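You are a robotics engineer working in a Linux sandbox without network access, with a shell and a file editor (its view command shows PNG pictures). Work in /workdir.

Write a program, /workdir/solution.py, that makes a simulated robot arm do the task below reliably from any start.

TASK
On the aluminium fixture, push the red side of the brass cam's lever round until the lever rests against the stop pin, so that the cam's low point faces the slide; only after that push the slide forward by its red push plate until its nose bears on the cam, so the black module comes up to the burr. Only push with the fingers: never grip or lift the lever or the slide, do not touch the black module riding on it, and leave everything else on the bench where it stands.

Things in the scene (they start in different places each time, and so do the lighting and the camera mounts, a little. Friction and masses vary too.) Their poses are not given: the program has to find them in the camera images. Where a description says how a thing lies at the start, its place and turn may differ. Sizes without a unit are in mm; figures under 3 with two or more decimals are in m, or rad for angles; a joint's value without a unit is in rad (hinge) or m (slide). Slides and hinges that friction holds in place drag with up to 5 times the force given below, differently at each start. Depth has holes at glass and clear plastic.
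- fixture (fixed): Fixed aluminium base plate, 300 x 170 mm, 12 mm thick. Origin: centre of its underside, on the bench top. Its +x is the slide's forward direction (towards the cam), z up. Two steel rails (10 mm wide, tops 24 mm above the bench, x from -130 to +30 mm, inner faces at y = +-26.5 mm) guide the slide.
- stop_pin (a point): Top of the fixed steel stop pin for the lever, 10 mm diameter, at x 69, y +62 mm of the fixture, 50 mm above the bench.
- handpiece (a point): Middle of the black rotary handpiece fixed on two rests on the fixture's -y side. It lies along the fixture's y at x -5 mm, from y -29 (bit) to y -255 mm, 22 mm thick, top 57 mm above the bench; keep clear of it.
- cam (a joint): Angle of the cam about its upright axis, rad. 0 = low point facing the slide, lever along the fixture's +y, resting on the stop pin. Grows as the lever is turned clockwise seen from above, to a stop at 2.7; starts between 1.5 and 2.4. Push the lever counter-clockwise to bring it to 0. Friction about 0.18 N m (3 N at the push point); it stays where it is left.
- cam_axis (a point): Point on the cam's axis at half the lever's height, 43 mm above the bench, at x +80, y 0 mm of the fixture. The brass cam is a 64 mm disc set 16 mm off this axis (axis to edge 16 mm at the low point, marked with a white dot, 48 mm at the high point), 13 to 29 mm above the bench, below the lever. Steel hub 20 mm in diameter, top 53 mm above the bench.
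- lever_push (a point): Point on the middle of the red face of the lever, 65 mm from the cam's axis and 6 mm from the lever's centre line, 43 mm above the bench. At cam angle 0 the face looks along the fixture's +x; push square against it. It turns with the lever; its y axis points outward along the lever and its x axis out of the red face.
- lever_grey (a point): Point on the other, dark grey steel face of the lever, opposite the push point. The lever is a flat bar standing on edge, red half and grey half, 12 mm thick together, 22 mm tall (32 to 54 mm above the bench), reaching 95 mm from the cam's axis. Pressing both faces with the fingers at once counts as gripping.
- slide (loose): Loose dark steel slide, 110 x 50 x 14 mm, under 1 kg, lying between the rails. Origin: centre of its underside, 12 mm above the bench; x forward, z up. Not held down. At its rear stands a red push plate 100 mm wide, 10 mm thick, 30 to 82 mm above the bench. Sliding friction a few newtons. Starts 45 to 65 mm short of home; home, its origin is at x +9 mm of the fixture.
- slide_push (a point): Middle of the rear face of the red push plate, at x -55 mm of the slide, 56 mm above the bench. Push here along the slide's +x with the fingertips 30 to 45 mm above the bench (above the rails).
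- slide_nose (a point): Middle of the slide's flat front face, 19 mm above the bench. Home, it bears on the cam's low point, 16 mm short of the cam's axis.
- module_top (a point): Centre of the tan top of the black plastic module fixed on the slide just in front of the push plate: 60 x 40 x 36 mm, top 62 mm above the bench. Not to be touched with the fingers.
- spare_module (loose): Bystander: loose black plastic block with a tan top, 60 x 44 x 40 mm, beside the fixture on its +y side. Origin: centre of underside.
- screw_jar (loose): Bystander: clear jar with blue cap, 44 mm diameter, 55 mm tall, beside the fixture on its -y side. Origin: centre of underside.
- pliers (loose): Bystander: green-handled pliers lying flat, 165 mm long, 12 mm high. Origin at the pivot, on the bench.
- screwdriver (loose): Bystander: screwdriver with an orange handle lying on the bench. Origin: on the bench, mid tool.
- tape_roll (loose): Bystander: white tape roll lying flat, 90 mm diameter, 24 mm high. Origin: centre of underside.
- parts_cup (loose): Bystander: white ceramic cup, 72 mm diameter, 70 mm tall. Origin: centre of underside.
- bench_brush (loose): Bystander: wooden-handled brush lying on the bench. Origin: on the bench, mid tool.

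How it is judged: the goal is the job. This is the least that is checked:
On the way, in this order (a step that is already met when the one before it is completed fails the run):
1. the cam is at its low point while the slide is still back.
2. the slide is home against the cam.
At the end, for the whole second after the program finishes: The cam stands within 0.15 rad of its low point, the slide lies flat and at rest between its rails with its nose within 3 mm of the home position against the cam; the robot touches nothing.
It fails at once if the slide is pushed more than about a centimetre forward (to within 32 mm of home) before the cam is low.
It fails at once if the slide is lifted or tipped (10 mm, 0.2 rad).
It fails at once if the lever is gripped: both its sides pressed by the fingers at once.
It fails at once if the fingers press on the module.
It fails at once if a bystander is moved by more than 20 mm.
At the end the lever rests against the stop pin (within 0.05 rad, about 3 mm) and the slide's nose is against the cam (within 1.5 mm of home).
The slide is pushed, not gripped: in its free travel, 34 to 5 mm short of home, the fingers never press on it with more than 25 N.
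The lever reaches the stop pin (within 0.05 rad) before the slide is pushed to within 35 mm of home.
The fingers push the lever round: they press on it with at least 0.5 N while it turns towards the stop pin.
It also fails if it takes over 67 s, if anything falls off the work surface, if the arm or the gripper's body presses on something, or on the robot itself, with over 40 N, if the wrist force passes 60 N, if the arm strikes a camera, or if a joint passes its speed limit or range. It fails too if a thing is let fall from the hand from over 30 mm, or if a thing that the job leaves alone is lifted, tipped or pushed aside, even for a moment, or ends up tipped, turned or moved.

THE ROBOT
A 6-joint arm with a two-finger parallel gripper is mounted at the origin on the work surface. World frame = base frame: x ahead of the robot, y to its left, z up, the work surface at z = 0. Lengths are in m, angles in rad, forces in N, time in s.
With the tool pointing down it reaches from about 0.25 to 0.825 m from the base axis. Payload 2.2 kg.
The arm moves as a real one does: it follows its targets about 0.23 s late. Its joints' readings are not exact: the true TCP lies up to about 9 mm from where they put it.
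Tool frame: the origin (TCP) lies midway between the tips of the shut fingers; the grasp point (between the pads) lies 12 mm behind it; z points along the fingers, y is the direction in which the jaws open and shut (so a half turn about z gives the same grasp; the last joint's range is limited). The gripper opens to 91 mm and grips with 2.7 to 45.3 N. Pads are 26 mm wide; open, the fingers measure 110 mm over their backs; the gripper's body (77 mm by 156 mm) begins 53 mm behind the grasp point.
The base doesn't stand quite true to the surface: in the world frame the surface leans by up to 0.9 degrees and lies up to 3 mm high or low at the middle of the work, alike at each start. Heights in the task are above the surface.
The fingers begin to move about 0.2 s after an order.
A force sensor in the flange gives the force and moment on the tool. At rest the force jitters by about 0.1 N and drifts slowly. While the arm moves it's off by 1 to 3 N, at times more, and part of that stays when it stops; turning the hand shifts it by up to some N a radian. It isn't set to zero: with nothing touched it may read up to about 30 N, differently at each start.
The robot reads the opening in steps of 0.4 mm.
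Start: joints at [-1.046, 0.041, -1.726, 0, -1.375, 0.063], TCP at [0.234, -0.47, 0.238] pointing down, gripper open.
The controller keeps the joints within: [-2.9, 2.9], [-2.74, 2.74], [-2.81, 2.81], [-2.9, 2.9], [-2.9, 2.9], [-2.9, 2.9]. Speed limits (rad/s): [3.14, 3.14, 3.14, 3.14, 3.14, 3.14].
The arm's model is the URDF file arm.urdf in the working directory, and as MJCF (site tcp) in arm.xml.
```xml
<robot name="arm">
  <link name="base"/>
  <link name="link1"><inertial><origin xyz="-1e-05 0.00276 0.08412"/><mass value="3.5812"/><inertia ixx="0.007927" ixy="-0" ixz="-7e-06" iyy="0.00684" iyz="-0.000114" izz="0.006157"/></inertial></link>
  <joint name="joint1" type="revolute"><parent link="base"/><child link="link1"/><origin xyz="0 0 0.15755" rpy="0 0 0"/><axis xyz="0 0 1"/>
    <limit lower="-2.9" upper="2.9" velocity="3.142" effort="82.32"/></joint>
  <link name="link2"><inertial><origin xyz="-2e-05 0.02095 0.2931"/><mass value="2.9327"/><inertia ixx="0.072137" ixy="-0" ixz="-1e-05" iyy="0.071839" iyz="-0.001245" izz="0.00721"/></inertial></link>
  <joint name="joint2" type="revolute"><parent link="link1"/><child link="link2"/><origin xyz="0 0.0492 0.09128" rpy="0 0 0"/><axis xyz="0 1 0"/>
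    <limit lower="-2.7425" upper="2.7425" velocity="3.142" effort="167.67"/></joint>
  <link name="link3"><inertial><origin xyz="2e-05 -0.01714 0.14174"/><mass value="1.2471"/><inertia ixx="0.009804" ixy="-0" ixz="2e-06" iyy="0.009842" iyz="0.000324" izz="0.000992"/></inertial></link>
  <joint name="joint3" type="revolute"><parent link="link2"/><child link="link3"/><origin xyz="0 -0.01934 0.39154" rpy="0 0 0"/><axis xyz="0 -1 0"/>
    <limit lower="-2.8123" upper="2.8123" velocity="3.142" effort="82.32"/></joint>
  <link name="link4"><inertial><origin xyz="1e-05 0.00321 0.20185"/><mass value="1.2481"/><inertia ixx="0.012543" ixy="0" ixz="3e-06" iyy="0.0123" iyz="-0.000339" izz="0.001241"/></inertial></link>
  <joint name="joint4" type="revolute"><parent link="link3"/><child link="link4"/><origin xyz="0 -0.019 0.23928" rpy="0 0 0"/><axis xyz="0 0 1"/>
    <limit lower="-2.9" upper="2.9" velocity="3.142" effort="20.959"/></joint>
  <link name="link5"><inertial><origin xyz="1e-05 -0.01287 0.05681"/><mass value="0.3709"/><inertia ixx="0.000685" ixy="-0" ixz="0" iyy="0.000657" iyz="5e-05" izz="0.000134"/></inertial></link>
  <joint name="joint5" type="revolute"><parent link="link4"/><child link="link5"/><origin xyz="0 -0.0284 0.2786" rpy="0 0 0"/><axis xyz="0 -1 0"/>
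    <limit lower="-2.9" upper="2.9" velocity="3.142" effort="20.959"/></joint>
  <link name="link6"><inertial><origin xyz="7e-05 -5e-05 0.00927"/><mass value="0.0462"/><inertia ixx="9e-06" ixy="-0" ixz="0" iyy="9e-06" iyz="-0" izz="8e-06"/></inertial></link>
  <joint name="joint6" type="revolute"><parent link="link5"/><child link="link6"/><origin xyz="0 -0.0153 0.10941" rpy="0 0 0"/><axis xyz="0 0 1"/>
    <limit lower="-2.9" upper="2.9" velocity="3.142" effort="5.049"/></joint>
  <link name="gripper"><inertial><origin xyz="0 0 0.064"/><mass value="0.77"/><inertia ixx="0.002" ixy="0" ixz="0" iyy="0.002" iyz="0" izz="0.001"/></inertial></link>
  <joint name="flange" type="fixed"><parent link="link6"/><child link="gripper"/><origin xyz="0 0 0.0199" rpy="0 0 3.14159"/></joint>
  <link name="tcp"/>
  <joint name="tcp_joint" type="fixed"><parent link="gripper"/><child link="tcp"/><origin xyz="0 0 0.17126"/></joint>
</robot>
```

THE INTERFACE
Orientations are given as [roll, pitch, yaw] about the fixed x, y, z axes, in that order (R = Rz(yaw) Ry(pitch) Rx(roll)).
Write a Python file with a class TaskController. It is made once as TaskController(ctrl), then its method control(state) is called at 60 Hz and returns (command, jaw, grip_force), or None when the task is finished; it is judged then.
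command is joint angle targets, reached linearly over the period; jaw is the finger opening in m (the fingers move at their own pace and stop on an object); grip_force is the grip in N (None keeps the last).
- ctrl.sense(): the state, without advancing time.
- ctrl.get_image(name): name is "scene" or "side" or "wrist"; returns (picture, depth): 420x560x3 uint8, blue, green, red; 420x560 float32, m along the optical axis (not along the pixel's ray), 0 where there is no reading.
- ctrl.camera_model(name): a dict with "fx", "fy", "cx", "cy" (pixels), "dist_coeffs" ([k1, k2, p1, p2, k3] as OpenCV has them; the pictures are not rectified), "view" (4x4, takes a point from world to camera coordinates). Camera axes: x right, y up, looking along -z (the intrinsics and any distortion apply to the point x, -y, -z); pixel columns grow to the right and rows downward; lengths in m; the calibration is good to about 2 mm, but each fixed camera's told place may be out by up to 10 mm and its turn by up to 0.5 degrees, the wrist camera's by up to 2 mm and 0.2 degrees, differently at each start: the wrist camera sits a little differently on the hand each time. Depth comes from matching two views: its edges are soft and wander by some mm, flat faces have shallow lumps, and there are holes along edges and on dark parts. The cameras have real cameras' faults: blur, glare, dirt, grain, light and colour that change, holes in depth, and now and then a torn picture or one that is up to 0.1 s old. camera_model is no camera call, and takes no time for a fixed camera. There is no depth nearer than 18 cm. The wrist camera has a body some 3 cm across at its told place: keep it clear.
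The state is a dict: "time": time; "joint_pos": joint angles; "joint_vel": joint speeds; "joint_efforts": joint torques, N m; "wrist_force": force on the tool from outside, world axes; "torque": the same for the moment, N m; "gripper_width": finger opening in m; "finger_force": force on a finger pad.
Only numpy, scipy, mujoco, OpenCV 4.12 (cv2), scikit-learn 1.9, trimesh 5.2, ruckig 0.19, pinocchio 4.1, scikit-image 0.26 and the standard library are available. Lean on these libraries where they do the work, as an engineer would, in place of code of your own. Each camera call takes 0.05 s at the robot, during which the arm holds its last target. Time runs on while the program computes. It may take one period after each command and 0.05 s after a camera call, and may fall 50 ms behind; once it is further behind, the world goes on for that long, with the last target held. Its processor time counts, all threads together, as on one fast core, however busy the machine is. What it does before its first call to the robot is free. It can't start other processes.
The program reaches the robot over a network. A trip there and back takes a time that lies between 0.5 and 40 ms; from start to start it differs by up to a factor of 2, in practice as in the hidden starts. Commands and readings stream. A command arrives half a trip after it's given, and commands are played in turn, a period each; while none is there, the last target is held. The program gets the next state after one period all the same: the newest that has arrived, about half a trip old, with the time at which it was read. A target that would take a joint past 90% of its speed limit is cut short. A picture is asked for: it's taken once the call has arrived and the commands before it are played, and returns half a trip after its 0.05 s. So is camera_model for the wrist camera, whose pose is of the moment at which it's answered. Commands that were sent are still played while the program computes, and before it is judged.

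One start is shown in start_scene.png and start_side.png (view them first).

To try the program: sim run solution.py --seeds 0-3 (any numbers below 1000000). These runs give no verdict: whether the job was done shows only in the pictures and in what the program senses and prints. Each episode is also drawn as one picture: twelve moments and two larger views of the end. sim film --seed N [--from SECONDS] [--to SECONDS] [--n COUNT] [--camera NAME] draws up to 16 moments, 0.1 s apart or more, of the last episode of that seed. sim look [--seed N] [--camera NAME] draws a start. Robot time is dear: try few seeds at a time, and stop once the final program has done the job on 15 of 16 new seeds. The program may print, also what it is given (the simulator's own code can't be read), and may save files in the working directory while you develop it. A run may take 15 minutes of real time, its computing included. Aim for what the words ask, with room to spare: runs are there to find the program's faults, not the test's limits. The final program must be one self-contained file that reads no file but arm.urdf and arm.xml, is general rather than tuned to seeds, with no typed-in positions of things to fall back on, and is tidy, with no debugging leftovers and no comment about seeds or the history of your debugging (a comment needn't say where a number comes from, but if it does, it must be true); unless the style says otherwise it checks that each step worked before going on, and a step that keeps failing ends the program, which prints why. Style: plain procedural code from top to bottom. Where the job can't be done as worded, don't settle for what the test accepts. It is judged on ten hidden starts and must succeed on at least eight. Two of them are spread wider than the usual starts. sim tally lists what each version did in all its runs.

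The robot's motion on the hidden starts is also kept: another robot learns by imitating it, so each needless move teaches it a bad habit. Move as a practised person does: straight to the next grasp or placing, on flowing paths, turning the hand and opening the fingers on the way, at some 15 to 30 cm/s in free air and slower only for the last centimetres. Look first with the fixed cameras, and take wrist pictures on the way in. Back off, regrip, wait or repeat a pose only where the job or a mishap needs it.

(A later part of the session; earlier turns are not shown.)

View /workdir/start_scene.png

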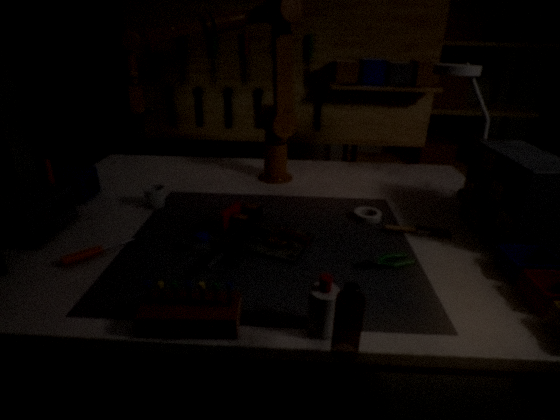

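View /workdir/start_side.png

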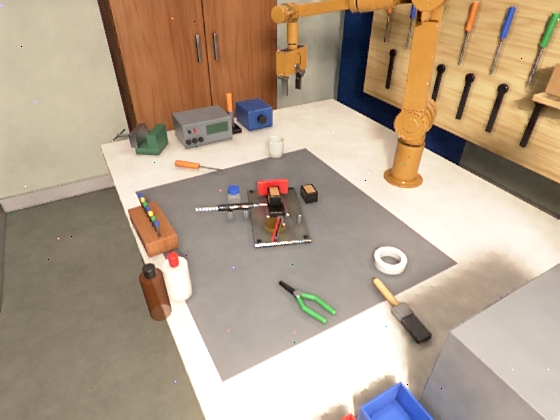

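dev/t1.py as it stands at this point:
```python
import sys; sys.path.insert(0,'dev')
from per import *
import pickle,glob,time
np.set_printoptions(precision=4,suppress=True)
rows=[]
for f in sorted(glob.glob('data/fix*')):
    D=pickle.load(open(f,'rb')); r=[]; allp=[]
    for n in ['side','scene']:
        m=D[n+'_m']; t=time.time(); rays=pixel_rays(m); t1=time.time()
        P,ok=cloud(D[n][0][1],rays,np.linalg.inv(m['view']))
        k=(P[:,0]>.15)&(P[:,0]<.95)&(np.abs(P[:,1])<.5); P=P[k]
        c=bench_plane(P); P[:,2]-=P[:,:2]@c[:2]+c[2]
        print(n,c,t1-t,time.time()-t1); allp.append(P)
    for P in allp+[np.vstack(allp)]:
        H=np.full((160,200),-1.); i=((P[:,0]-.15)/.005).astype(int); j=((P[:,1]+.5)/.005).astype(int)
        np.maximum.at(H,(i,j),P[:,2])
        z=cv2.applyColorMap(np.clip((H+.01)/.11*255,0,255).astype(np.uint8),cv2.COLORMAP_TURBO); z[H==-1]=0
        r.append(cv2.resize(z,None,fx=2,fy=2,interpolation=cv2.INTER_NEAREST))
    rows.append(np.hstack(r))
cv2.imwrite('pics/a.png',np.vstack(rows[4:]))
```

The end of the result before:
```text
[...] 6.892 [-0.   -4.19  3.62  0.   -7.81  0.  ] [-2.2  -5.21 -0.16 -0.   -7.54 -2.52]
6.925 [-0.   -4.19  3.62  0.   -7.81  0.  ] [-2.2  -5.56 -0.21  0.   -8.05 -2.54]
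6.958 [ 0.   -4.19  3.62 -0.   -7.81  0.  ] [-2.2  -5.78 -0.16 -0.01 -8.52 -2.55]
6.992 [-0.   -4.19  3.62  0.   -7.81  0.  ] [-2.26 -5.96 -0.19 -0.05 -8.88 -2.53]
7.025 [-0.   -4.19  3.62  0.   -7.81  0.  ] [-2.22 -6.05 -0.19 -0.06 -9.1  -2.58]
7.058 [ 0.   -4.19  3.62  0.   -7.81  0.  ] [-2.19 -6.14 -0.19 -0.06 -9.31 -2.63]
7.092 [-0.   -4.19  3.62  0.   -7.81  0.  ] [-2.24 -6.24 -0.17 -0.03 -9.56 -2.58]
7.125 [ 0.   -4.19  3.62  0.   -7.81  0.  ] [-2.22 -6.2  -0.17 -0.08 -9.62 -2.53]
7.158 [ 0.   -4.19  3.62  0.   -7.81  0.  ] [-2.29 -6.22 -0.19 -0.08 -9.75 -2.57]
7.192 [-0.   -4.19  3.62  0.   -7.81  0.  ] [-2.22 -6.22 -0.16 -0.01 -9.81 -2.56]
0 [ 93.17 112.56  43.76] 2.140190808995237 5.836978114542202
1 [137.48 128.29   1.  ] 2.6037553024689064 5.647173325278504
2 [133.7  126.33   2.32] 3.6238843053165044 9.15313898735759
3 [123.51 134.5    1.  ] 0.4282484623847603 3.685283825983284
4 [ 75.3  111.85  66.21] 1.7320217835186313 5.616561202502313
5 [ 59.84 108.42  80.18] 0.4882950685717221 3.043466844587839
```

```bash
cd /workdir; cat > solution.py <<'E'
"""Push the cam's lever round to its stop pin, then push the slide home against the cam.

The fixture is found by fitting its known shape to depth pictures. Both pushes are made with the
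side of the shut fingers, end when the wrist force rises at the stop, and are checked in a wrist
picture taken as the hand leaves. A hand pose is [x, y, z, yaw, pitch]; units are m, rad, N and s.
"""
from collections import deque
from types import SimpleNamespace

import cv2
import mujoco
import numpy as np
from scipy.ndimage import gaussian_filter1d
from scipy.optimize import least_squares
from scipy.spatial.transform import Rotation

RATE = 60
TRIES = 3

# The fixture, in its own frame.
CAM_X = 0.080
LEVER_HALF_THICKNESS = 0.006
SLIDE_HALF_LENGTH = 0.055
SLIDE_HOME = 0.009
SLIDE_BACK = SLIDE_HOME - 0.055

# Where the fingers go.
FINGER_HALF_WIDTH = 0.013
LEVER_RADIUS = 0.065
LEVER_TIP_HEIGHT = 0.035
SLIDE_TIP_HEIGHT = 0.037
SLIDE_PITCH = -0.22          # fingertips lead, so the plate is pushed low and the slide stays flat
HOVER_HEIGHT = 0.140
CROSS_HEIGHT = 0.120
RUN_UP = 0.020               # gap between fingers and red face as the hand comes down
CREEP_GAP = 0.006            # the slow part of a push begins this far before the expected stop
STOP_WINDOW = 0.020          # the stop is expected within this distance of where it was seen
JOINT6_LIMIT = 2.8

# Speeds and forces.
FREE_SPEED = 0.28
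NEAR_SPEED = 0.16
LEVER_SPEED = 0.08
SLIDE_SPEED = 0.06
CREEP_SPEED = 0.014
TURN_SPEED = 1.5
SMOOTHING = 0.10             # time scale over which a path's corners are rounded
STOP_FORCE = 6.0             # rise over the running friction that marks a stop
KNOCK_FORCE = 28.0
GRIP_FORCE = 30.0

# Vision.
CELL = 0.008
MAP_ORIGIN = np.array([0.05, -0.65])
MAP_SHAPE = (130, 162)
TEMPLATE_REACH = 28
EXPOSURE = 0.05
MIN_MATCH = 0.8
CAM_TOLERANCE = 0.05
SLIDE_TOLERANCE = 0.003


# ---------------------------------------------------------------- frames

def level(points, bench):
    """World points with z turned into height above the bench plane z = bench . [x, y, 1]."""
    height = points[..., 2:] - points[..., :2] @ bench[:2, None] - bench[2]
    return np.concatenate([points[..., :2] + height * bench[:2], height], axis=-1)


def in_fixture(levelled, place):
    """Levelled points in the frame of a fixture standing at place = [x, y, yaw]."""
    c, s = np.cos(place[2]), np.sin(place[2])
    return (levelled - [place[0], place[1], 0]) @ np.array([[c, -s, 0], [s, c, 0], [0, 0, 1]])


def hand_pose(scene, x, y, height, yaw=0.0, pitch=0.0):
    """World hand pose from one given in the fixture's frame."""
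    c, s = np.cos(scene.place[2]), np.sin(scene.place[2])
    xy = scene.place[:2] + [c * x - s * y, s * x + c * y] - height * scene.bench[:2]
    return np.r_[xy, height + scene.bench @ [*xy, 1], scene.place[2] + yaw + scene.turn,
                 pitch * np.cos(scene.turn)]


# ---------------------------------------------------------------- vision

def pixel_rays(model, stride):
    """Camera-frame rays of unit depth for every stride-th pixel."""
    v, u = np.mgrid[:420:stride, :560:stride].astype(np.float32)
    matrix = np.array([[model["fx"], 0, model["cx"]], [0, model["fy"], model["cy"]], [0, 0, 1]])
    xy = cv2.undistortPoints(np.dstack([u, v]).reshape(-1, 1, 2), matrix,
                             np.asarray(model["dist_coeffs"], float)).reshape(*u.shape, 2)
    return np.dstack([xy[..., 0], -xy[..., 1], -np.ones(u.shape)])


def point_cloud(depth, rays, camera_pose):
    valid = depth > 0
    return (rays[valid] * depth[valid, None]) @ camera_pose[:3, :3].T + camera_pose[:3, 3]


def thin(points, count):
    return points[np.linspace(0, len(points) - 1, min(count, len(points))).astype(int)]


def fit_bench(points):
    """Plane through the bench top, which most of the points lie on; None if too few do."""
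    points = thin(points[np.abs(points[:, 2]) < 0.05], 3000)
    if len(points) < 300:
        return None
    terms = np.c_[points[:, :2], np.ones(len(points))]
    bench = np.array([0, 0, np.median(points[:, 2])])
    for band in (0.012, 0.008, 0.005, 0.004):
        near = np.abs(terms @ bench - points[:, 2]) < band
        bench = np.linalg.lstsq(terms[near], points[near, 2], rcond=None)[0]
    return bench


def prism(outline, z, bottom, top):
    """Signed distance to an upright prism, from the signed distance to its outline."""
    ends = np.maximum(bottom - z, z - top)
    outside = np.sqrt(np.maximum(outline, 0) ** 2 + np.maximum(ends, 0) ** 2)
    return outside + np.minimum(np.maximum(outline, ends), 0)


def rectangle(x, y, half_x, half_y):
    return np.maximum(np.abs(x) - half_x, np.abs(y) - half_y)


def circle(x, y, radius):
    return np.sqrt(x * x + y * y) - radius


def surface_distance(points, cam, slide):
    """Signed distance of fixture-frame points to the bench and everything on the fixture."""
    x, y, z = np.ascontiguousarray(points.T)
    across = (x - CAM_X) * np.cos(cam) - y * np.sin(cam)
    along = (x - CAM_X) * np.sin(cam) + y * np.cos(cam)
    return np.minimum.reduce([
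        z,
        prism(rectangle(x, y, 0.150, 0.085), z, -0.05, 0.012),                      # base plate
        prism(rectangle(x + 0.05, np.abs(y) - 0.0315, 0.08, 0.005), z, 0, 0.024),   # rails
        prism(circle(x - 0.069, y - 0.062, 0.005), z, 0, 0.050),                    # stop pin
        prism(circle(x + 0.005, z - 0.046, 0.011), y, -0.255, -0.060),              # handpiece
        prism(circle(across - 0.016, along, 0.032), z, 0, 0.029),                   # cam
        prism(circle(across, along, 0.010), z, 0, 0.053),                           # hub
        prism(rectangle(across, along - 0.0475, 0.006, 0.0475), z, 0.032, 0.054),   # lever
        prism(rectangle(x - slide, y, 0.055, 0.025), z, 0, 0.026),                  # slide
        prism(rectangle(x - slide + 0.050, y, 0.005, 0.050), z, 0.030, 0.082),      # push plate
        prism(rectangle(x - slide + 0.015, y, 0.030, 0.020), z, 0, 0.062),          # module
    ])


def near_fixture(points, margin):
    x, y, _ = points.T
    return ((rectangle(x, y, 0.150, 0.085) < margin)
            | (rectangle(x + 0.005, y + 0.13, 0.011, 0.06) < margin))


def fixture_templates():
    """The fixture from above at every yaw, as votes for the height classes bench, low and tall."""
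    steps = np.arange(-TEMPLATE_REACH, TEMPLATE_REACH + 1) * CELL
    grid = np.dstack([*np.meshgrid(steps, steps, indexing="ij"), np.zeros((len(steps),) * 2)])
    templates = []
    for yaw in np.linspace(-np.pi, np.pi, 48, endpoint=False):
        x, y, _ = np.moveaxis(in_fixture(grid, [0, 0, yaw]), -1, 0)
        votes = np.zeros(grid.shape, np.float32)
        votes[rectangle(x, y, 0.150, 0.085) < 0.027] = [1, -1, 0]
        votes[rectangle(x, y, 0.150, 0.085) < 0] = [-1, 1, 0]
        votes[(rectangle(x + 0.070, y, 0.040, 0.024) < 0)                           # module
              | (rectangle(x + 0.096, y, 0.014, 0.050) < 0)                         # push plate
              | (rectangle(x + 0.005, y + 0.135, 0.012, 0.085) < 0)] = [-2, -1, 3]  # handpiece
        templates.append((yaw, votes))
    return templates


def search_fixture(levelled, templates):
    """Rough [x, y, yaw] of the fixture: the best template match in a height map of the bench."""
    cells = np.floor((levelled[:, :2] - MAP_ORIGIN) / CELL).astype(int)
    keep = (cells >= 0).all(1) & (cells < MAP_SHAPE).all(1) & (levelled[:, 2] < 0.15)
    heights = np.full(MAP_SHAPE, -1.0)
    np.maximum.at(heights, tuple(cells[keep].T), levelled[keep, 2])
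    kind = np.digitize(heights, [-0.05, 0.007, 0.036, 0.095])
    classes = np.dstack([kind == 1, kind == 2, kind == 3]).astype(np.float32)
    scores = np.array([cv2.matchTemplate(classes, votes, cv2.TM_CCORR) for _, votes in templates])
    best, *cell = np.unravel_index(scores.argmax(), scores.shape)
    return np.r_[MAP_ORIGIN + (np.array(cell) + TEMPLATE_REACH + 0.5) * CELL, templates[best][0]]


def search_lever(points):
    """Rough cam angle: the direction from the axis with the most points at the lever's height."""
    radius = circle(points[:, 0] - CAM_X, points[:, 1], 0)
    keep = (radius > 0.025) & (radius < 0.1) & (points[:, 2] > 0.04) & (points[:, 2] < 0.065)
    bearing = np.arctan2(points[keep, 0] - CAM_X, points[keep, 1])
    angles = np.arange(0, 2.72, 0.02)
    offsets = (bearing[:, None] - angles) * radius[keep, None]
    return angles[np.exp(-(offsets / 0.008) ** 2).sum(0).argmax()]


def fit_fixture(levelled, place, slide, noise):
    """Refine the fixture's place, the cam and the slide; None if the shape does not match."""
    guess = np.r_[place, 0, slide]
    for scale, count in ((0.008, 1000), (noise, 2500)):
        local = in_fixture(levelled, guess)
        keep = near_fixture(local, 0.025) & (local[:, 2] < 0.1)
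        if keep.sum() < 500:
            return None
        guess[3] = search_lever(local)
        sample = thin(levelled[keep], count)
        fit = least_squares(lambda p: surface_distance(in_fixture(sample, p), p[3], p[4]), guess,
                            loss="cauchy", f_scale=scale, x_scale=[1, 1, 10, 15, 1],
                            max_nfev=12, ftol=1e-3)
        guess = fit.x
    on_fixture = near_fixture(in_fixture(sample, guess), 0)
    match = np.mean(np.abs(fit.fun[on_fixture]) < 2 * noise)
    if not match > MIN_MATCH:
        return None
    return SimpleNamespace(place=guess[:3], cam=guess[3], slide=guess[4], match=match)


def survey(ctrl, templates):
    """Find the fixture with the fixed cameras; None if it cannot be found."""
    for _ in range(TRIES):
        clouds, benches = [], []
        for name in ("side", "scene"):
            model = ctrl.camera_model(name)
            points = point_cloud(ctrl.get_image(name)[1], pixel_rays(model, 1),
                                 np.linalg.inv(model["view"]))
            points = points[rectangle(points[:, 0] - 0.55, points[:, 1], 0.4, 0.55) < 0]
            bench = fit_bench(points)
            if bench is not None:
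                clouds.append(level(points, bench))
                benches.append(bench)
        if not clouds:
            continue
        place = search_fixture(np.vstack(clouds), templates)
        fits = [fit_fixture(cloud, place, SLIDE_BACK, 0.004) for cloud in clouds]
        fits = [fit for fit in fits if fit]
        if fits:
            return SimpleNamespace(place=np.mean([fit.place for fit in fits], axis=0),
                                   cam=np.mean([fit.cam for fit in fits]),
                                   slide=np.mean([fit.slide for fit in fits]),
                                   bench=np.mean(benches, axis=0), turn=0.0)
    return None


def look(arm, scene):
    """Measure the fixture in a wrist picture; None if no picture matches its shape."""
    for _ in range(TRIES):
        before = arm.ctrl.sense()
        depth = arm.ctrl.get_image("wrist")[1][::3, ::3]
        after = arm.ctrl.sense()
        share = EXPOSURE / max(after["time"] - before["time"], EXPOSURE)
        joints = after["joint_pos"] + share * (before["joint_pos"] - after["joint_pos"])
        points = point_cloud(depth, arm.rays, forward(arm, joints) @ arm.camera_mount)
        bench = fit_bench(points[~near_fixture(in_fixture(points, scene.place), 0.02)])
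        if bench is None:
            continue
        seen = fit_fixture(level(points, bench), scene.place, scene.slide, 0.002)
        if seen:
            seen.bench = bench
            return seen
    return None


# ---------------------------------------------------------------- arm

def forward(arm, joints):
    """The tool's 4x4 pose."""
    arm.data.qpos[:] = joints
    mujoco.mj_kinematics(arm.model, arm.data)
    pose = np.eye(4)
    pose[:3, :3] = arm.data.site("tcp").xmat.reshape(3, 3)
    pose[:3, 3] = arm.data.site("tcp").xpos
    return pose


def inverse(arm, pose, joints, rounds=2):
    """Joint angles for a hand pose, by damped Newton steps from the given ones."""
    wanted = Rotation.from_euler("ZYX", [pose[3], pose[4], np.pi]).as_matrix()
    jacobian = np.zeros((6, 6))
    for _ in range(rounds):
        tool = forward(arm, joints)
        mujoco.mj_comPos(arm.model, arm.data)
        mujoco.mj_jacSite(arm.model, arm.data, jacobian[:3], jacobian[3:], arm.model.site("tcp").id)
        error = np.r_[pose[:3] - tool[:3, 3],
                      Rotation.from_matrix(wanted @ tool[:3, :3].T).as_rotvec()]
        joints = joints + np.linalg.solve(jacobian.T @ jacobian + 1e-5 * np.eye(6),
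                                          jacobian.T @ error)
    return joints


def tip(arm):
    return forward(arm, arm.state["joint_pos"])[:3, 3]


def tip_on_fixture(arm, scene):
    return in_fixture(level(tip(arm), scene.bench), scene.place)


def choose_turn(arm, scene):
    """Half turns to add to the hand's yaw so that the last joint stays in range for the whole job."""
    for turn in np.pi * np.array([0, 2, -2, 1, -1]):
        trial = SimpleNamespace(**{**vars(scene), "turn": turn})
        wrists = []
        for pose, _ in (lever_legs(trial)[0], slide_legs(trial)[1]):
            joints = arm.joints.copy()
            joints[0] = np.arctan2(pose[1], pose[0])
            joints[5] = joints[0] - pose[3]
            wrists.append(inverse(arm, pose, joints, rounds=8)[5])
        if np.abs(wrists).max() < JOINT6_LIMIT:
            return turn
    return None


# ---------------------------------------------------------------- paths

def plan(start, legs):
    """One hand pose per period along legs of (pose, speed), with the corners rounded."""
    poses = np.array([start] + [pose for pose, _ in legs])
    steps = np.diff(poses, axis=0)
    durations = np.maximum(np.linalg.norm(steps[:, :3], axis=1) / [speed for _, speed in legs],
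                           np.abs(steps[:, 3:]).max(axis=1) / TURN_SPEED)
    knots = np.r_[0, np.cumsum(durations)]
    times = np.arange(-2.5 * SMOOTHING, knots[-1] + 2.5 * SMOOTHING, 1 / RATE)
    path = np.column_stack([np.interp(times, knots, column) for column in poses.T])
    return gaussian_filter1d(path, SMOOTHING * RATE, axis=0, mode="nearest", truncate=2.5)


def set_out(arm, legs):
    arm.start = arm.pose
    arm.path = plan(arm.start, legs)
    arm.step = 0


def steer(arm, legs):
    """Fade from the path being followed into the same path with corrected legs."""
    path = plan(arm.start, legs)
    arm.step = min(arm.step, len(path) - 1)
    share = np.clip((np.arange(len(path)) - arm.step) / (0.4 * RATE), 0, 1)
    fade = (1 + np.cos(np.pi * share)) / 2
    arm.path = path + fade[:, None] * (arm.pose - path[max(arm.step - 1, 0)])


def at_lever(scene, angle, height=LEVER_TIP_HEIGHT, gap=0.0):
    """Hand pose with the fingers square to the red face of the lever at this cam angle."""
    across = LEVER_HALF_THICKNESS + FINGER_HALF_WIDTH + gap
    return hand_pose(scene, CAM_X + LEVER_RADIUS * np.sin(angle) + across * np.cos(angle),
                     LEVER_RADIUS * np.cos(angle) - across * np.sin(angle), height, -angle)


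def at_slide(scene, slide, height=SLIDE_TIP_HEIGHT, gap=0.0):
    """Hand pose with the fingertips behind the push plate of the slide at this position."""
    x = slide - SLIDE_HALF_LENGTH - FINGER_HALF_WIDTH * np.cos(SLIDE_PITCH) - gap
    return hand_pose(scene, x, 0, height, pitch=SLIDE_PITCH)


def lever_legs(scene):
    """Down beside the red face, round with the lever, and slowly on through the expected stop."""
    creep = CREEP_GAP / LEVER_RADIUS
    legs = [(at_lever(scene, scene.cam, HOVER_HEIGHT, RUN_UP), FREE_SPEED),
            (at_lever(scene, scene.cam, gap=RUN_UP), NEAR_SPEED)]
    legs += [(at_lever(scene, angle), LEVER_SPEED)
             for angle in np.linspace(max(scene.cam, creep), creep, 30)]
    return legs + [(at_lever(scene, 0), CREEP_SPEED),
                   (at_lever(scene, 0, gap=-STOP_WINDOW), CREEP_SPEED)]


def slide_legs(scene):
    """Down behind the push plate, forward with the slide, and slowly on through the expected stop."""
    return [(at_slide(scene, scene.slide, CROSS_HEIGHT, RUN_UP), FREE_SPEED),
            (at_slide(scene, scene.slide, gap=RUN_UP), NEAR_SPEED),
            (at_slide(scene, SLIDE_HOME, gap=CREEP_GAP), SLIDE_SPEED),
            (at_slide(scene, SLIDE_HOME, gap=-STOP_WINDOW), CREEP_SPEED)]


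def leave_legs(arm, scene, away, height):
    """Off the pushed face, in the direction away, and up to this height above the bench."""
    rise = max(height - tip_on_fixture(arm, scene)[2], 0.0)
    return [(arm.pose + np.r_[0.010 * away, 0.1 * rise, 0, 0], LEVER_SPEED),
            (arm.pose + np.r_[0.014 * away, rise, 0, 0], NEAR_SPEED)]


# ---------------------------------------------------------------- moving

def advance(arm):
    """Command the next pose of the path for one period."""
    arm.pose = arm.path[min(arm.step, len(arm.path) - 1)]
    arm.step += 1
    arm.joints = inverse(arm, arm.pose, arm.joints)
    yield arm.joints, 0.0, GRIP_FORCE
    arm.forces.append(arm.state["wrist_force"])


def force_rise(arm):
    """The wrist force less its recent level, which holds the sensor's offset and steady friction."""
    forces = np.array(arm.forces)
    return forces[-2:].mean(axis=0) - np.median(forces, axis=0)


def path_done(arm):
    return arm.step >= len(arm.path)


def travel(arm, arrived):
    """Follow the path until arrived() holds or the path ends."""
    while not arrived() and not path_done(arm):
        yield from advance(arm)


def push(arm, stop_pose, stop_force):
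    """Follow the path into the stop; True if the force rose there, False if not or elsewhere.

    Also returns the level direction that leads away from the pushed face.
    """
    stopped = False
    while not path_done(arm):
        yield from advance(arm)
        rise = force_rise(arm)
        at_stop = np.linalg.norm(tip(arm) - stop_pose[:3]) < STOP_WINDOW
        stopped = at_stop and np.linalg.norm(rise[:2]) > stop_force
        if stopped or np.linalg.norm(rise) > KNOCK_FORCE:
            break
    arm.pose = np.r_[tip(arm), arm.pose[3:]]
    return stopped


def facing(arm, scene):
    """Level direction out of the lever's red face, or along the slide's travel, as the hand stands."""
    yaw = arm.pose[3] - scene.turn
    return np.array([np.cos(yaw), np.sin(yaw)])


# ---------------------------------------------------------------- the job

def job(arm, templates):
    ctrl = arm.ctrl
    wrist = ctrl.camera_model("wrist")
    arm.joints = np.array(arm.state["joint_pos"])
    tool = forward(arm, arm.joints)
    arm.pose = np.r_[tool[:3, 3], np.arctan2(tool[1, 0], tool[0, 0]), 0]
    arm.camera_mount = np.linalg.inv(wrist["view"] @ tool)
    arm.rays = pixel_rays(wrist, 3)

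    # Find the fixture with the fixed cameras.
    scene = survey(ctrl, templates)
    if scene is None:
        print("Stopped: the fixed cameras do not show the fixture.")
        return
    scene.turn = choose_turn(arm, scene)
    if scene.turn is None:
        print("Stopped: the wrist cannot turn far enough for this fixture.")
        return

    # Push the lever round to the stop pin, and check it while crossing over to the slide.
    for attempt in range(TRIES):
        set_out(arm, lever_legs(scene))
        hover = lever_legs(scene)[0][0]
        yield from travel(arm, lambda: np.linalg.norm(tip(arm) - hover[:3]) < 0.03
                          and tip(arm)[2] < hover[2] - 0.004)
        seen = look(arm, scene)
        if seen is None:
            print("Stopped: the wrist camera does not show the fixture.")
            return
        scene.place, scene.bench, scene.cam, scene.slide = seen.place, seen.bench, seen.cam, seen.slide
        steer(arm, lever_legs(scene))
        stopped = yield from push(arm, at_lever(scene, 0), STOP_FORCE * (1 + 1.5 * attempt))

        leave = leave_legs(arm, scene, facing(arm, scene), CROSS_HEIGHT)
        set_out(arm, leave + slide_legs(scene))
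        yield from travel(arm, lambda: np.linalg.norm(tip(arm) - leave[-1][0][:3]) < 0.02)
        yield from travel(arm, lambda: np.linalg.norm(tip(arm) - leave[-1][0][:3]) > 0.04)
        seen = look(arm, scene)
        if seen is None:
            print("Stopped: the wrist camera does not show whether the lever is at the pin.")
            return
        scene.bench, scene.cam, scene.slide = seen.bench, seen.cam, seen.slide
        if stopped and scene.cam < CAM_TOLERANCE:
            break
    else:
        print(f"Stopped: the lever did not come to rest on the pin (cam at {scene.cam:.2f} rad).")
        return

    # Push the slide home, and check it once the hand is clear.
    steer(arm, leave + slide_legs(scene))
    for attempt in range(TRIES):
        stopped = yield from push(arm, at_slide(scene, SLIDE_HOME), STOP_FORCE * (1 + attempt))
        scene.slide += tip_on_fixture(arm, scene)[0] - in_fixture(level(at_slide(scene, scene.slide)[:3], scene.bench), scene.place)[0]
        set_out(arm, leave_legs(arm, scene, -facing(arm, scene), CROSS_HEIGHT))
        yield from travel(arm, lambda: False)
        seen = look(arm, scene)
        if seen is None:
            print("Stopped: the wrist camera does not show whether the slide is home.")
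            return
        scene.slide = seen.slide
        if stopped and SLIDE_HOME - scene.slide < SLIDE_TOLERANCE:
            print("Done: the lever is on the stop pin and the slide is against the cam.")
            return
        set_out(arm, slide_legs(scene))
    print(f"Stopped: the slide is still {1000 * (SLIDE_HOME - scene.slide):.0f} mm short of home.")


class TaskController:
    def __init__(self, ctrl):
        model = mujoco.MjModel.from_xml_path("arm.xml")
        self.arm = SimpleNamespace(ctrl=ctrl, model=model, data=mujoco.MjData(model),
                                   forces=deque(maxlen=RATE))
        self.commands = job(self.arm, fixture_templates())

    def control(self, state):
        self.arm.state = state
        return next(self.commands, None)
E
cat > dev/wrap.txt <<'E'

import pickle,time
_L=dict(log=[],pics=[],looks=[],ev=[])
_look=look; _survey=survey; _push=push
np.set_printoptions(precision=4,suppress=True,linewidth=160)
def survey(c,t):
    s=_survey(c,t); print('survey',s); _L['scene']=s; return s
def look(arm,scene):
    t=time.process_time(); pri=dict(vars(scene)); s=_look(arm,scene); _L['looks'].append((len(_L['pics'])-1,pri,s and dict(vars(s)))); _L['mount']=arm.camera_mount; _L['rays']=arm.rays
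    print('look t=%.2f'%arm.state['time'],tip_on_fixture(arm,scene),s and (s.place,round(float(s.cam),3),round(float(s.slide),4),round(float(s.match),2) if hasattr(s,'match') else '',round(float(s.bench@[*s.place[:2],1]),4)),'cpu %.3f'%(time.process_time()-t)); return s
def push(arm,*a):
    r=yield from _push(arm,*a); print('push t=%.2f'%arm.state['time'],r,tip_on_fixture(arm,_L['scene']),force_rise(arm)); _L['ev'].append(len(_L['log'])); return r
class _C:
    def __init__(s,c): s.c=c; s.sense=c.sense
    def camera_model(s,n):
        m=s.c.camera_model(n); _L[n+'_m']=m; return m
    def get_image(s,n):
        a=s.c.sense(); r=s.c.get_image(n); _L['pics'].append((n,r,a,s.c.sense())); return r
_T=TaskController
class TaskController(_T):
    def __init__(s,c): _T.__init__(s,_C(c))
    def control(s,st):
        r=_T.control(s,st)
        if r is None: pickle.dump(_L,open('/workdir/data/run_%.3f.pkl'%time.time(),'wb'))
        else: _L['log'].append((st,r[0].copy()))
        return r
E
cat > dev/t5.py <<'E'
import sys; sys.path.insert(0,'.')
from solution import *
import solution as S
import pickle,glob,time
cv2.setNumThreads(1)
np.set_printoptions(precision=4,suppress=True,linewidth=170)
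T=fixture_templates()
class C:
    def __init__(s,D): s.D=D
    def camera_model(s,n): return s.D[n+'_m']
    def get_image(s,n): return s.D[n][1]
ff=S.fit_fixture
def f2(*a):
    r=ff(*a); print('   ',r); return r
S.fit_fixture=f2
for f in sorted(glob.glob('data/fix*')):
    t=time.time(); s=survey(C(pickle.load(open(f,'rb'))),T); print(time.time()-t)
S.fit_fixture=ff
rng=np.random.default_rng(0)
for f in sorted(glob.glob('data/hov*')):
    log,pics,p=pickle.load(open(f,'rb'))
    for (im,dp),m,a,b,c in pics:
        P=point_cloud(dp[::3,::3],pixel_rays(m,3),np.linalg.inv(m['view'])); out=[]; t=time.time()
        for k in range(12):
            a=k*np.pi/6; pl=p[:3]+[.025*np.cos(a),.025*np.sin(a),rng.normal()*.03]
            b=fit_bench(P[~near_fixture(in_fixture(P,pl),.02)]); s=ff(level(P,b),pl,p[4]+rng.normal()*.006,.002)
            if s: out.append(np.r_[s.place,s.cam,s.slide,s.match,b@[*s.place[:2],1]])
        print(len(out),np.median(out,0),np.ptp(out,axis=0),round((time.time()-t)/12,3))
E
OMP_NUM_THREADS=1 python dev/t5.py
```

```text
    namespace(place=array([0.5877, 0.0135, 1.9187]), cam=np.float64(1.9783291714838984), slide=np.float64(-0.050755264968375506), match=np.float64(0.9541003671970624))
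    None
0.2901346683502197
    namespace(place=array([0.5806, 0.0538, 1.6099]), cam=np.float64(2.097008344041433), slide=np.float64(-0.05424750833811279), match=np.float64(0.9622411693057247))
    None
0.2843334674835205
    namespace(place=array([0.4701, 0.055 , 1.1612]), cam=np.float64(1.9814660679935179), slide=np.float64(-0.039214993502626166), match=np.float64(0.9550281074328545))
    None
0.295391321182251
    namespace(place=array([ 0.491 , -0.1072,  1.2375]), cam=np.float64(1.8186308700746687), slide=np.float64(-0.04167700336613437), match=np.float64(0.9394306480920654))
    None
0.2787790298461914
    namespace(place=array([ 0.5838, -0.028 ,  1.2053]), cam=np.float64(2.3136900570282033), slide=np.float64(-0.04484185050641232), match=np.float64(0.9567863664029215))
    None
0.2664322853088379
    namespace(place=array([0.5213, 0.0069, 1.3789]), cam=np.float64(1.5425481879762368), slide=np.float64(-0.05479127608233984), match=np.float64(0.961466749533872))
    None
0.2836735248565674
    namespace(place=array([ 0.5518, -0.1204,  1.4421]), cam=np.float64(2.173216295517937), slide=np.float64(-0.03452068827648397), match=np.float64(0.9490999379267536))
    None
0.2934243679046631
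    namespace(place=array([0.5755, 0.1463, 1.3354]), cam=np.float64(2.207738788200875), slide=np.float64(-0.04940913504683375), match=np.float64(0.9714817110973342))
    None
0.2843813896179199
12 [ 0.479   0.0622  1.1596  1.9918 -0.0393  0.9757  0.0027] [0.0003 0.0004 0.0021 0.0042 0.0006 0.009  0.0001] 0.031
12 [ 0.4787  0.062   1.1602  1.9898 -0.0392  0.9682  0.0026] [0.0001 0.0004 0.0027 0.0074 0.0005 0.0082 0.0001] 0.032
12 [ 0.4796  0.0614  1.1571  1.9833 -0.0394  0.97    0.0042] [0.0006 0.0003 0.0045 0.0149 0.0004 0.0075 0.0001] 0.03
12 [ 0.4807  0.0597  1.1567  1.9981 -0.0401  0.976   0.0046] [0.0009 0.0005 0.0064 0.0498 0.0006 0.0091 0.    ] 0.043
12 [ 0.5931  0.0217  1.9054  1.9965 -0.0494  0.9753  0.0026] [0.0001 0.0004 0.0022 0.0098 0.0005 0.006  0.0001] 0.028
12 [ 0.5929  0.0214  1.9064  1.9941 -0.049   0.9745  0.0025] [0.0002 0.0003 0.0021 0.0109 0.0006 0.0056 0.0001] 0.032
12 [ 0.592   0.0182  1.9032  1.988  -0.049   0.9717  0.0041] [0.0008 0.0008 0.0043 0.0147 0.0006 0.0045 0.    ] 0.029
12 [ 0.5921  0.018   1.9058  1.9648 -0.0501  0.9778  0.0032] [0.0005 0.0005 0.0044 0.0589 0.0005 0.0077 0.0001] 0.043
```

```bash
cd /workdir; sed -e 's/^S.fit_fixture=f2/S.fit_fixture=f2; S.MIN_MATCH=0/' dev/t5.py | sed '/^rng=/,$d' > dev/t6.py; OMP_NUM_THREADS=1 python dev/t6.py | sed 's/np.float64//g'; sed -i 's/if keep.sum() < 500/if keep.sum() < 300/' solution.py; python - <<'E'
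import sys; sys.path.insert(0,'/workdir')
from solution import *
import pickle,glob
D=pickle.load(open(sorted(glob.glob('data/fix*'))[0],'rb'))
for n in ('side','scene'):
    m=D[n+'_m']; P=point_cloud(D[n][1][1],pixel_rays(m,1),np.linalg.inv(m['view'])); print(len(P), near_fixture(in_fixture(P,[.59,.012,1.91]),.025).sum(), (D[n][1][1]>0).mean(),(D[n][0][1]>0).mean())
E
```

```text
    namespace(place=array([0.5877, 0.0135, 1.9187]), cam=(1.9783291714838984), slide=(-0.050755264968375506), match=(0.9541003671970624))
    namespace(place=array([0.5936, 0.0119, 1.9107]), cam=(2.08025510215926), slide=(-0.04866503566140095), match=(0.649577804583836))
0.2796511650085449
    namespace(place=array([0.5806, 0.0538, 1.6099]), cam=(2.097008344041433), slide=(-0.05424750833811279), match=(0.9622411693057247))
    namespace(place=array([0.5783, 0.0494, 1.6215]), cam=(2.166257149042379), slide=(-0.049945941929411465), match=(0.5775757575757576))
0.2799825668334961
    namespace(place=array([0.4701, 0.055 , 1.1612]), cam=(1.9814660679935179), slide=(-0.039214993502626166), match=(0.9550281074328545))
    namespace(place=array([0.4757, 0.0586, 1.1686]), cam=(2.0927660327632), slide=(-0.040721872672904225), match=(0.5116140559857058))
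0.2687528133392334
    namespace(place=array([ 0.491 , -0.1072,  1.2375]), cam=(1.8186308700746687), slide=(-0.04167700336613437), match=(0.9394306480920654))
    namespace(place=array([ 0.4719, -0.1096,  1.2262]), cam=(1.7357085605843943), slide=(-0.043441567654865745), match=(0.47227300426569163))
0.27365946769714355
    namespace(place=array([ 0.5838, -0.028 ,  1.2053]), cam=(2.3136900570282033), slide=(-0.04484185050641232), match=(0.9567863664029215))
    namespace(place=array([ 0.5797, -0.0241,  1.2117]), cam=(2.268115227520267), slide=(-0.043517798486670575), match=(0.6259724715739078))
0.25635433197021484
    namespace(place=array([0.5213, 0.0069, 1.3789]), cam=(1.5425481879762368), slide=(-0.05479127608233984), match=(0.961466749533872))
    namespace(place=array([0.5244, 0.0011, 1.3861]), cam=(1.4860735257992106), slide=(-0.055999515400303616), match=(0.4973730297723292))
0.27100038528442383
    namespace(place=array([ 0.5518, -0.1204,  1.4421]), cam=(2.173216295517937), slide=(-0.03452068827648397), match=(0.9490999379267536))
    namespace(place=array([ 0.558 , -0.1333,  1.4567]), cam=(2.118402271034784), slide=(-0.03551681113880531), match=(0.5653220951234196))
0.26802706718444824
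    namespace(place=array([0.5755, 0.1463, 1.3354]), cam=(2.207738788200875), slide=(-0.04940913504683375), match=(0.9714817110973342))
    namespace(place=array([0.5706, 0.156 , 1.3339]), cam=(2.2165999411965807), slide=(-0.05058259471754996), match=(0.5951070336391437))
0.28818225860595703
208777 5271 0.88765731292517 0.8890646258503402
195811 7163 0.8325297619047619 0.8295620748299319
```

```bash
cd /workdir; cat > dev/t7.py <<'E'
import sys; sys.path.insert(0,'/workdir')
from solution import *
import solution as S; S.MIN_MATCH=0
import pickle,glob
np.set_printoptions(precision=1,suppress=True,linewidth=170)
T=fixture_templates()
for f in sorted(glob.glob('data/fix*'))[:4]:
  D=pickle.load(open(f,'rb'))
  for n in ('side','scene'):
    m=D[n+'_m']; P=point_cloud(D[n][1][1],pixel_rays(m,1),np.linalg.inv(m['view']))
    P=P[rectangle(P[:,0]-.55,P[:,1],.4,.55)<0]; b=fit_bench(P); L=level(P,b); pl=search_fixture(L,T); s=fit_fixture(L,pl,SLIDE_BACK,.004)
    Q=in_fixture(L,s.place); k=near_fixture(Q,0)&(Q[:,2]<.1); r=surface_distance(Q[k],s.cam,s.slide)
    k2=near_fixture(Q,.06)&~near_fixture(Q,.02)
    print(n,k.sum(),np.percentile(r*1e3,[5,25,50,75,95]),np.percentile(Q[k2,2]*1e3,[5,25,50,75,95]),s.match,b*1e3)
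E
python dev/t7.py
```

```text
side 3470 [-4.4 -2.1 -0.3  2.   7.6] [-4.3 -1.7  0.3  2.9 40.2] 0.9541003671970624 [-10.2  10.7   4.7]
scene 4849 [-750.7 -744.2   -1.4    0.7    5.7] [-749.4 -739.1    0.1    2.1   25.3] 0.6545893719806763 [-5.6 16.2 -1.9]
side 3901 [-4.4 -1.9 -0.3  1.8  6.8] [-2.7 -0.5  1.2  3.4 38.4] 0.9622411693057247 [-4.5  3.9  5.9]
scene 5345 [-755.3 -749.7   -2.2    0.3    4.5] [-756.9 -742.4   -0.1    1.6   24.7] 0.5706618962432916 [-4.5 10.  -5.3]
side 3412 [-4.9 -2.3 -0.5  1.7  7.1] [-4.1 -1.3  0.7  3.2 39.7] 0.9532533164876816 [-13.4  15.8  -1.2]
scene 5453 [-753.  -748.2   -4.    -0.4    5.2] [-750.5 -743.9   -1.3    1.2   29. ] 0.5116140559857058 [-13.5  19.4  19.1]
side 2669 [-4.9 -2.  -0.   2.3  8.2] [-4.7 -1.6  0.6  3.4 38.1] 0.9394306480920654 [-0.2 16.  -7.9]
scene 4895 [-759.3 -754.1   -4.7   -0.1    4.9] [-758.3 -751.5   -0.8    1.7   26. ] 0.47487745098039214 [-7.4 20.2 -5.3]
```

```bash
cd /workdir; sed -i 's/keep = near_fixture(local, 0.025) & (local\[:, 2\] < 0.1)/keep = near_fixture(local, 0.025) \& (np.abs(local[:, 2]) < 0.1)/' solution.py; cat solution.py dev/wrap.txt > dev/logged.py; sim run dev/logged.py --seeds 0-1
cat > dev/plot.py <<'E'
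import sys; sys.path.insert(0,'/workdir')
from solution import *
import pickle,glob
model=mujoco.MjModel.from_xml_path('arm.xml'); arm=SimpleNamespace(model=model,data=mujoco.MjData(model))
def load(f):
    L=pickle.load(open(f,'rb')); sc=L['scene']; log=L['log']
    t=np.array([s['time'] for s,q in log]); F=np.array([s['wrist_force'] for s,q in log])
    loc=lambda q: in_fixture(level(forward(arm,q)[:3,3],sc.bench),sc.place)
    X=np.array([loc(s['joint_pos']) for s,q in log]); C=np.array([loc(q) for s,q in log])
    Fl=in_fixture(F-F[0],[0,0,sc.place[2]]); return L,t,X,C,Fl
def panel(t,Y,lo,hi,W=950,H=200,name=''):
    im=np.full((H,W,3),255,np.uint8)
    for s in range(int(t[-1])+1): x=int(s/t[-1]*W); cv2.line(im,(x,0),(x,H),(225,)*3); cv2.putText(im,str(s),(x,H-2),0,.35,(0,0,0))
    for v in np.linspace(lo,hi,7): y=int((hi-v)/(hi-lo)*H); cv2.line(im,(0,y),(W,y),(225,)*3); cv2.putText(im,'%.3g'%v,(0,y),0,.35,(0,0,0))
    for y,c in zip(Y.T,[(0,0,255),(0,150,0),(255,0,0),(0,0,0)]): cv2.polylines(im,[np.c_[t/t[-1]*W,(hi-y)/(hi-lo)*H].astype(np.int32)],False,c,1,cv2.LINE_AA)
    cv2.putText(im,name,(60,12),0,.45,(0,0,0)); return im
if __name__=='__main__':
    cols=[]
    for f in sorted(glob.glob('data/run*'))[-int(sys.argv[1]):]:
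        L,t,X,C,F=load(f); v=np.linalg.norm(X[4:]-X[:-4],axis=1)/(t[4:]-t[:-4])
        cols.append(np.vstack([panel(t,X*1e3,-150,150,name='xyz'),panel(t[2:-2],v[:,None],0,.36,name='speed'),panel(t,F,-30,30,H=260,name='force')]))
    if len(cols)%2: cols.append(cols[0]*0)
    cv2.imwrite('pics/a.png',np.vstack([np.hstack(cols[i:i+2]) for i in range(0,len(cols),2)]))
E
python dev/plot.py 2
```

View /workdir/pics/a.png

```text
seed 0: ran (17.02 s, 0.18 s of it while the program computed)
  peaks (forces smoothed over 0.04 s; joint_speed as a share of its limit): {'wrist_N': 31.54, 'joint_speed': 0.37}
  printed:
    survey namespace(place=array([0.472 , 0.056 , 1.1679]), cam=np.float64(2.01694192354761), slide=np.float64(-0.03785410038126599), bench=array([-0.0136,  0.0174,  0.0092]), turn=0.0)
    look t=3.32 [ 0.0976 -0.0575  0.1361] (array([0.4793, 0.0619, 1.1576]), 1.982, -0.0396, 0.97, 0.0028) cpu 0.040
    push t=5.90 True [0.117  0.0595 0.0345] [ 0.     -6.7873  1.909 ]
    look t=7.20 [0.0913 0.0447 0.1232] (array([0.4792, 0.0616, 1.1589]), 0.23, -0.0394, 0.95, 0.0035) cpu 0.035
    look t=8.10 [0.1066 0.05   0.13  ] (array([0.4782, 0.0621, 1.158 ]), 0.228, -0.0394, 0.96, 0.0029) cpu 0.033
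    push t=10.42 True [0.0986 0.0668 0.0338] [ 4.6838 14.4792 -7.9165]
    look t=11.72 [0.0747 0.051  0.1229] (array([0.4795, 0.0638, 1.1587]), -0.0, -0.0393, 0.96, 0.0036) cpu 0.037
    push t=14.51 True [-0.06    0.0001  0.0368] [-2.9583 -5.3919  2.403 ]
    look t=15.64 [-0.0711 -0.0003  0.1112] (array([0.4808, 0.0601, 1.157 ]), -0.002, 0.0082, 0.97, 0.0045) cpu 0.036
    Done: the lever is on the stop pin and the slide is against the cam.
seed 1: ran (17.16 s, 0.18 s of it while the program computed)
  peaks (forces smoothed over 0.04 s; joint_speed as a share of its limit): {'wrist_N': 27.94, 'joint_speed': 0.41}
  printed:
    survey namespace(place=array([0.5905, 0.0122, 1.9141]), cam=np.float64(2.0013505439084573), slide=np.float64(-0.04898946825314383), bench=array([-0.0076,  0.013 ,  0.0014]), turn=0.0)
    look t=3.39 [ 0.1112 -0.0436  0.1346] (array([0.5939, 0.0219, 1.9069]), 1.99, -0.0491, 0.98, 0.0019) cpu 0.050
    push t=5.94 True [0.1174 0.0599 0.033 ] [-9.6265 -0.0106  3.9349]
    look t=7.22 [0.0924 0.047  0.1207] (array([0.5917, 0.0173, 1.9007]), 0.247, -0.0501, 0.95, 0.0037) cpu 0.039
    look t=8.09 [0.1084 0.0453 0.1328] (array([0.5905, 0.0202, 1.9006]), 0.248, -0.0498, 0.96, 0.0033) cpu 0.045
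    push t=10.41 True [0.0967 0.0652 0.0332] [-3.1698 14.6833  6.0729]
    look t=11.69 [0.072  0.0518 0.1207] (array([0.5926, 0.017 , 1.9055]), 0.011, -0.0494, 0.96, 0.0039) cpu 0.038
    push t=14.66 True [-0.0613  0.0001  0.0371] [ 0.3483 -6.1658 -1.0078]
    look t=15.79 [-0.0736 -0.0013  0.1119] (array([0.5917, 0.0183, 1.9027]), -0.004, 0.008, 0.98, 0.0038) cpu 0.036
    Done: the lever is on the stop pin and the slide is against the cam.
seed 0 drawn, picture: /workdir/pics/film_12_0.png
seed 1 drawn, picture: /workdir/pics/film_12_1.png
2 run
```

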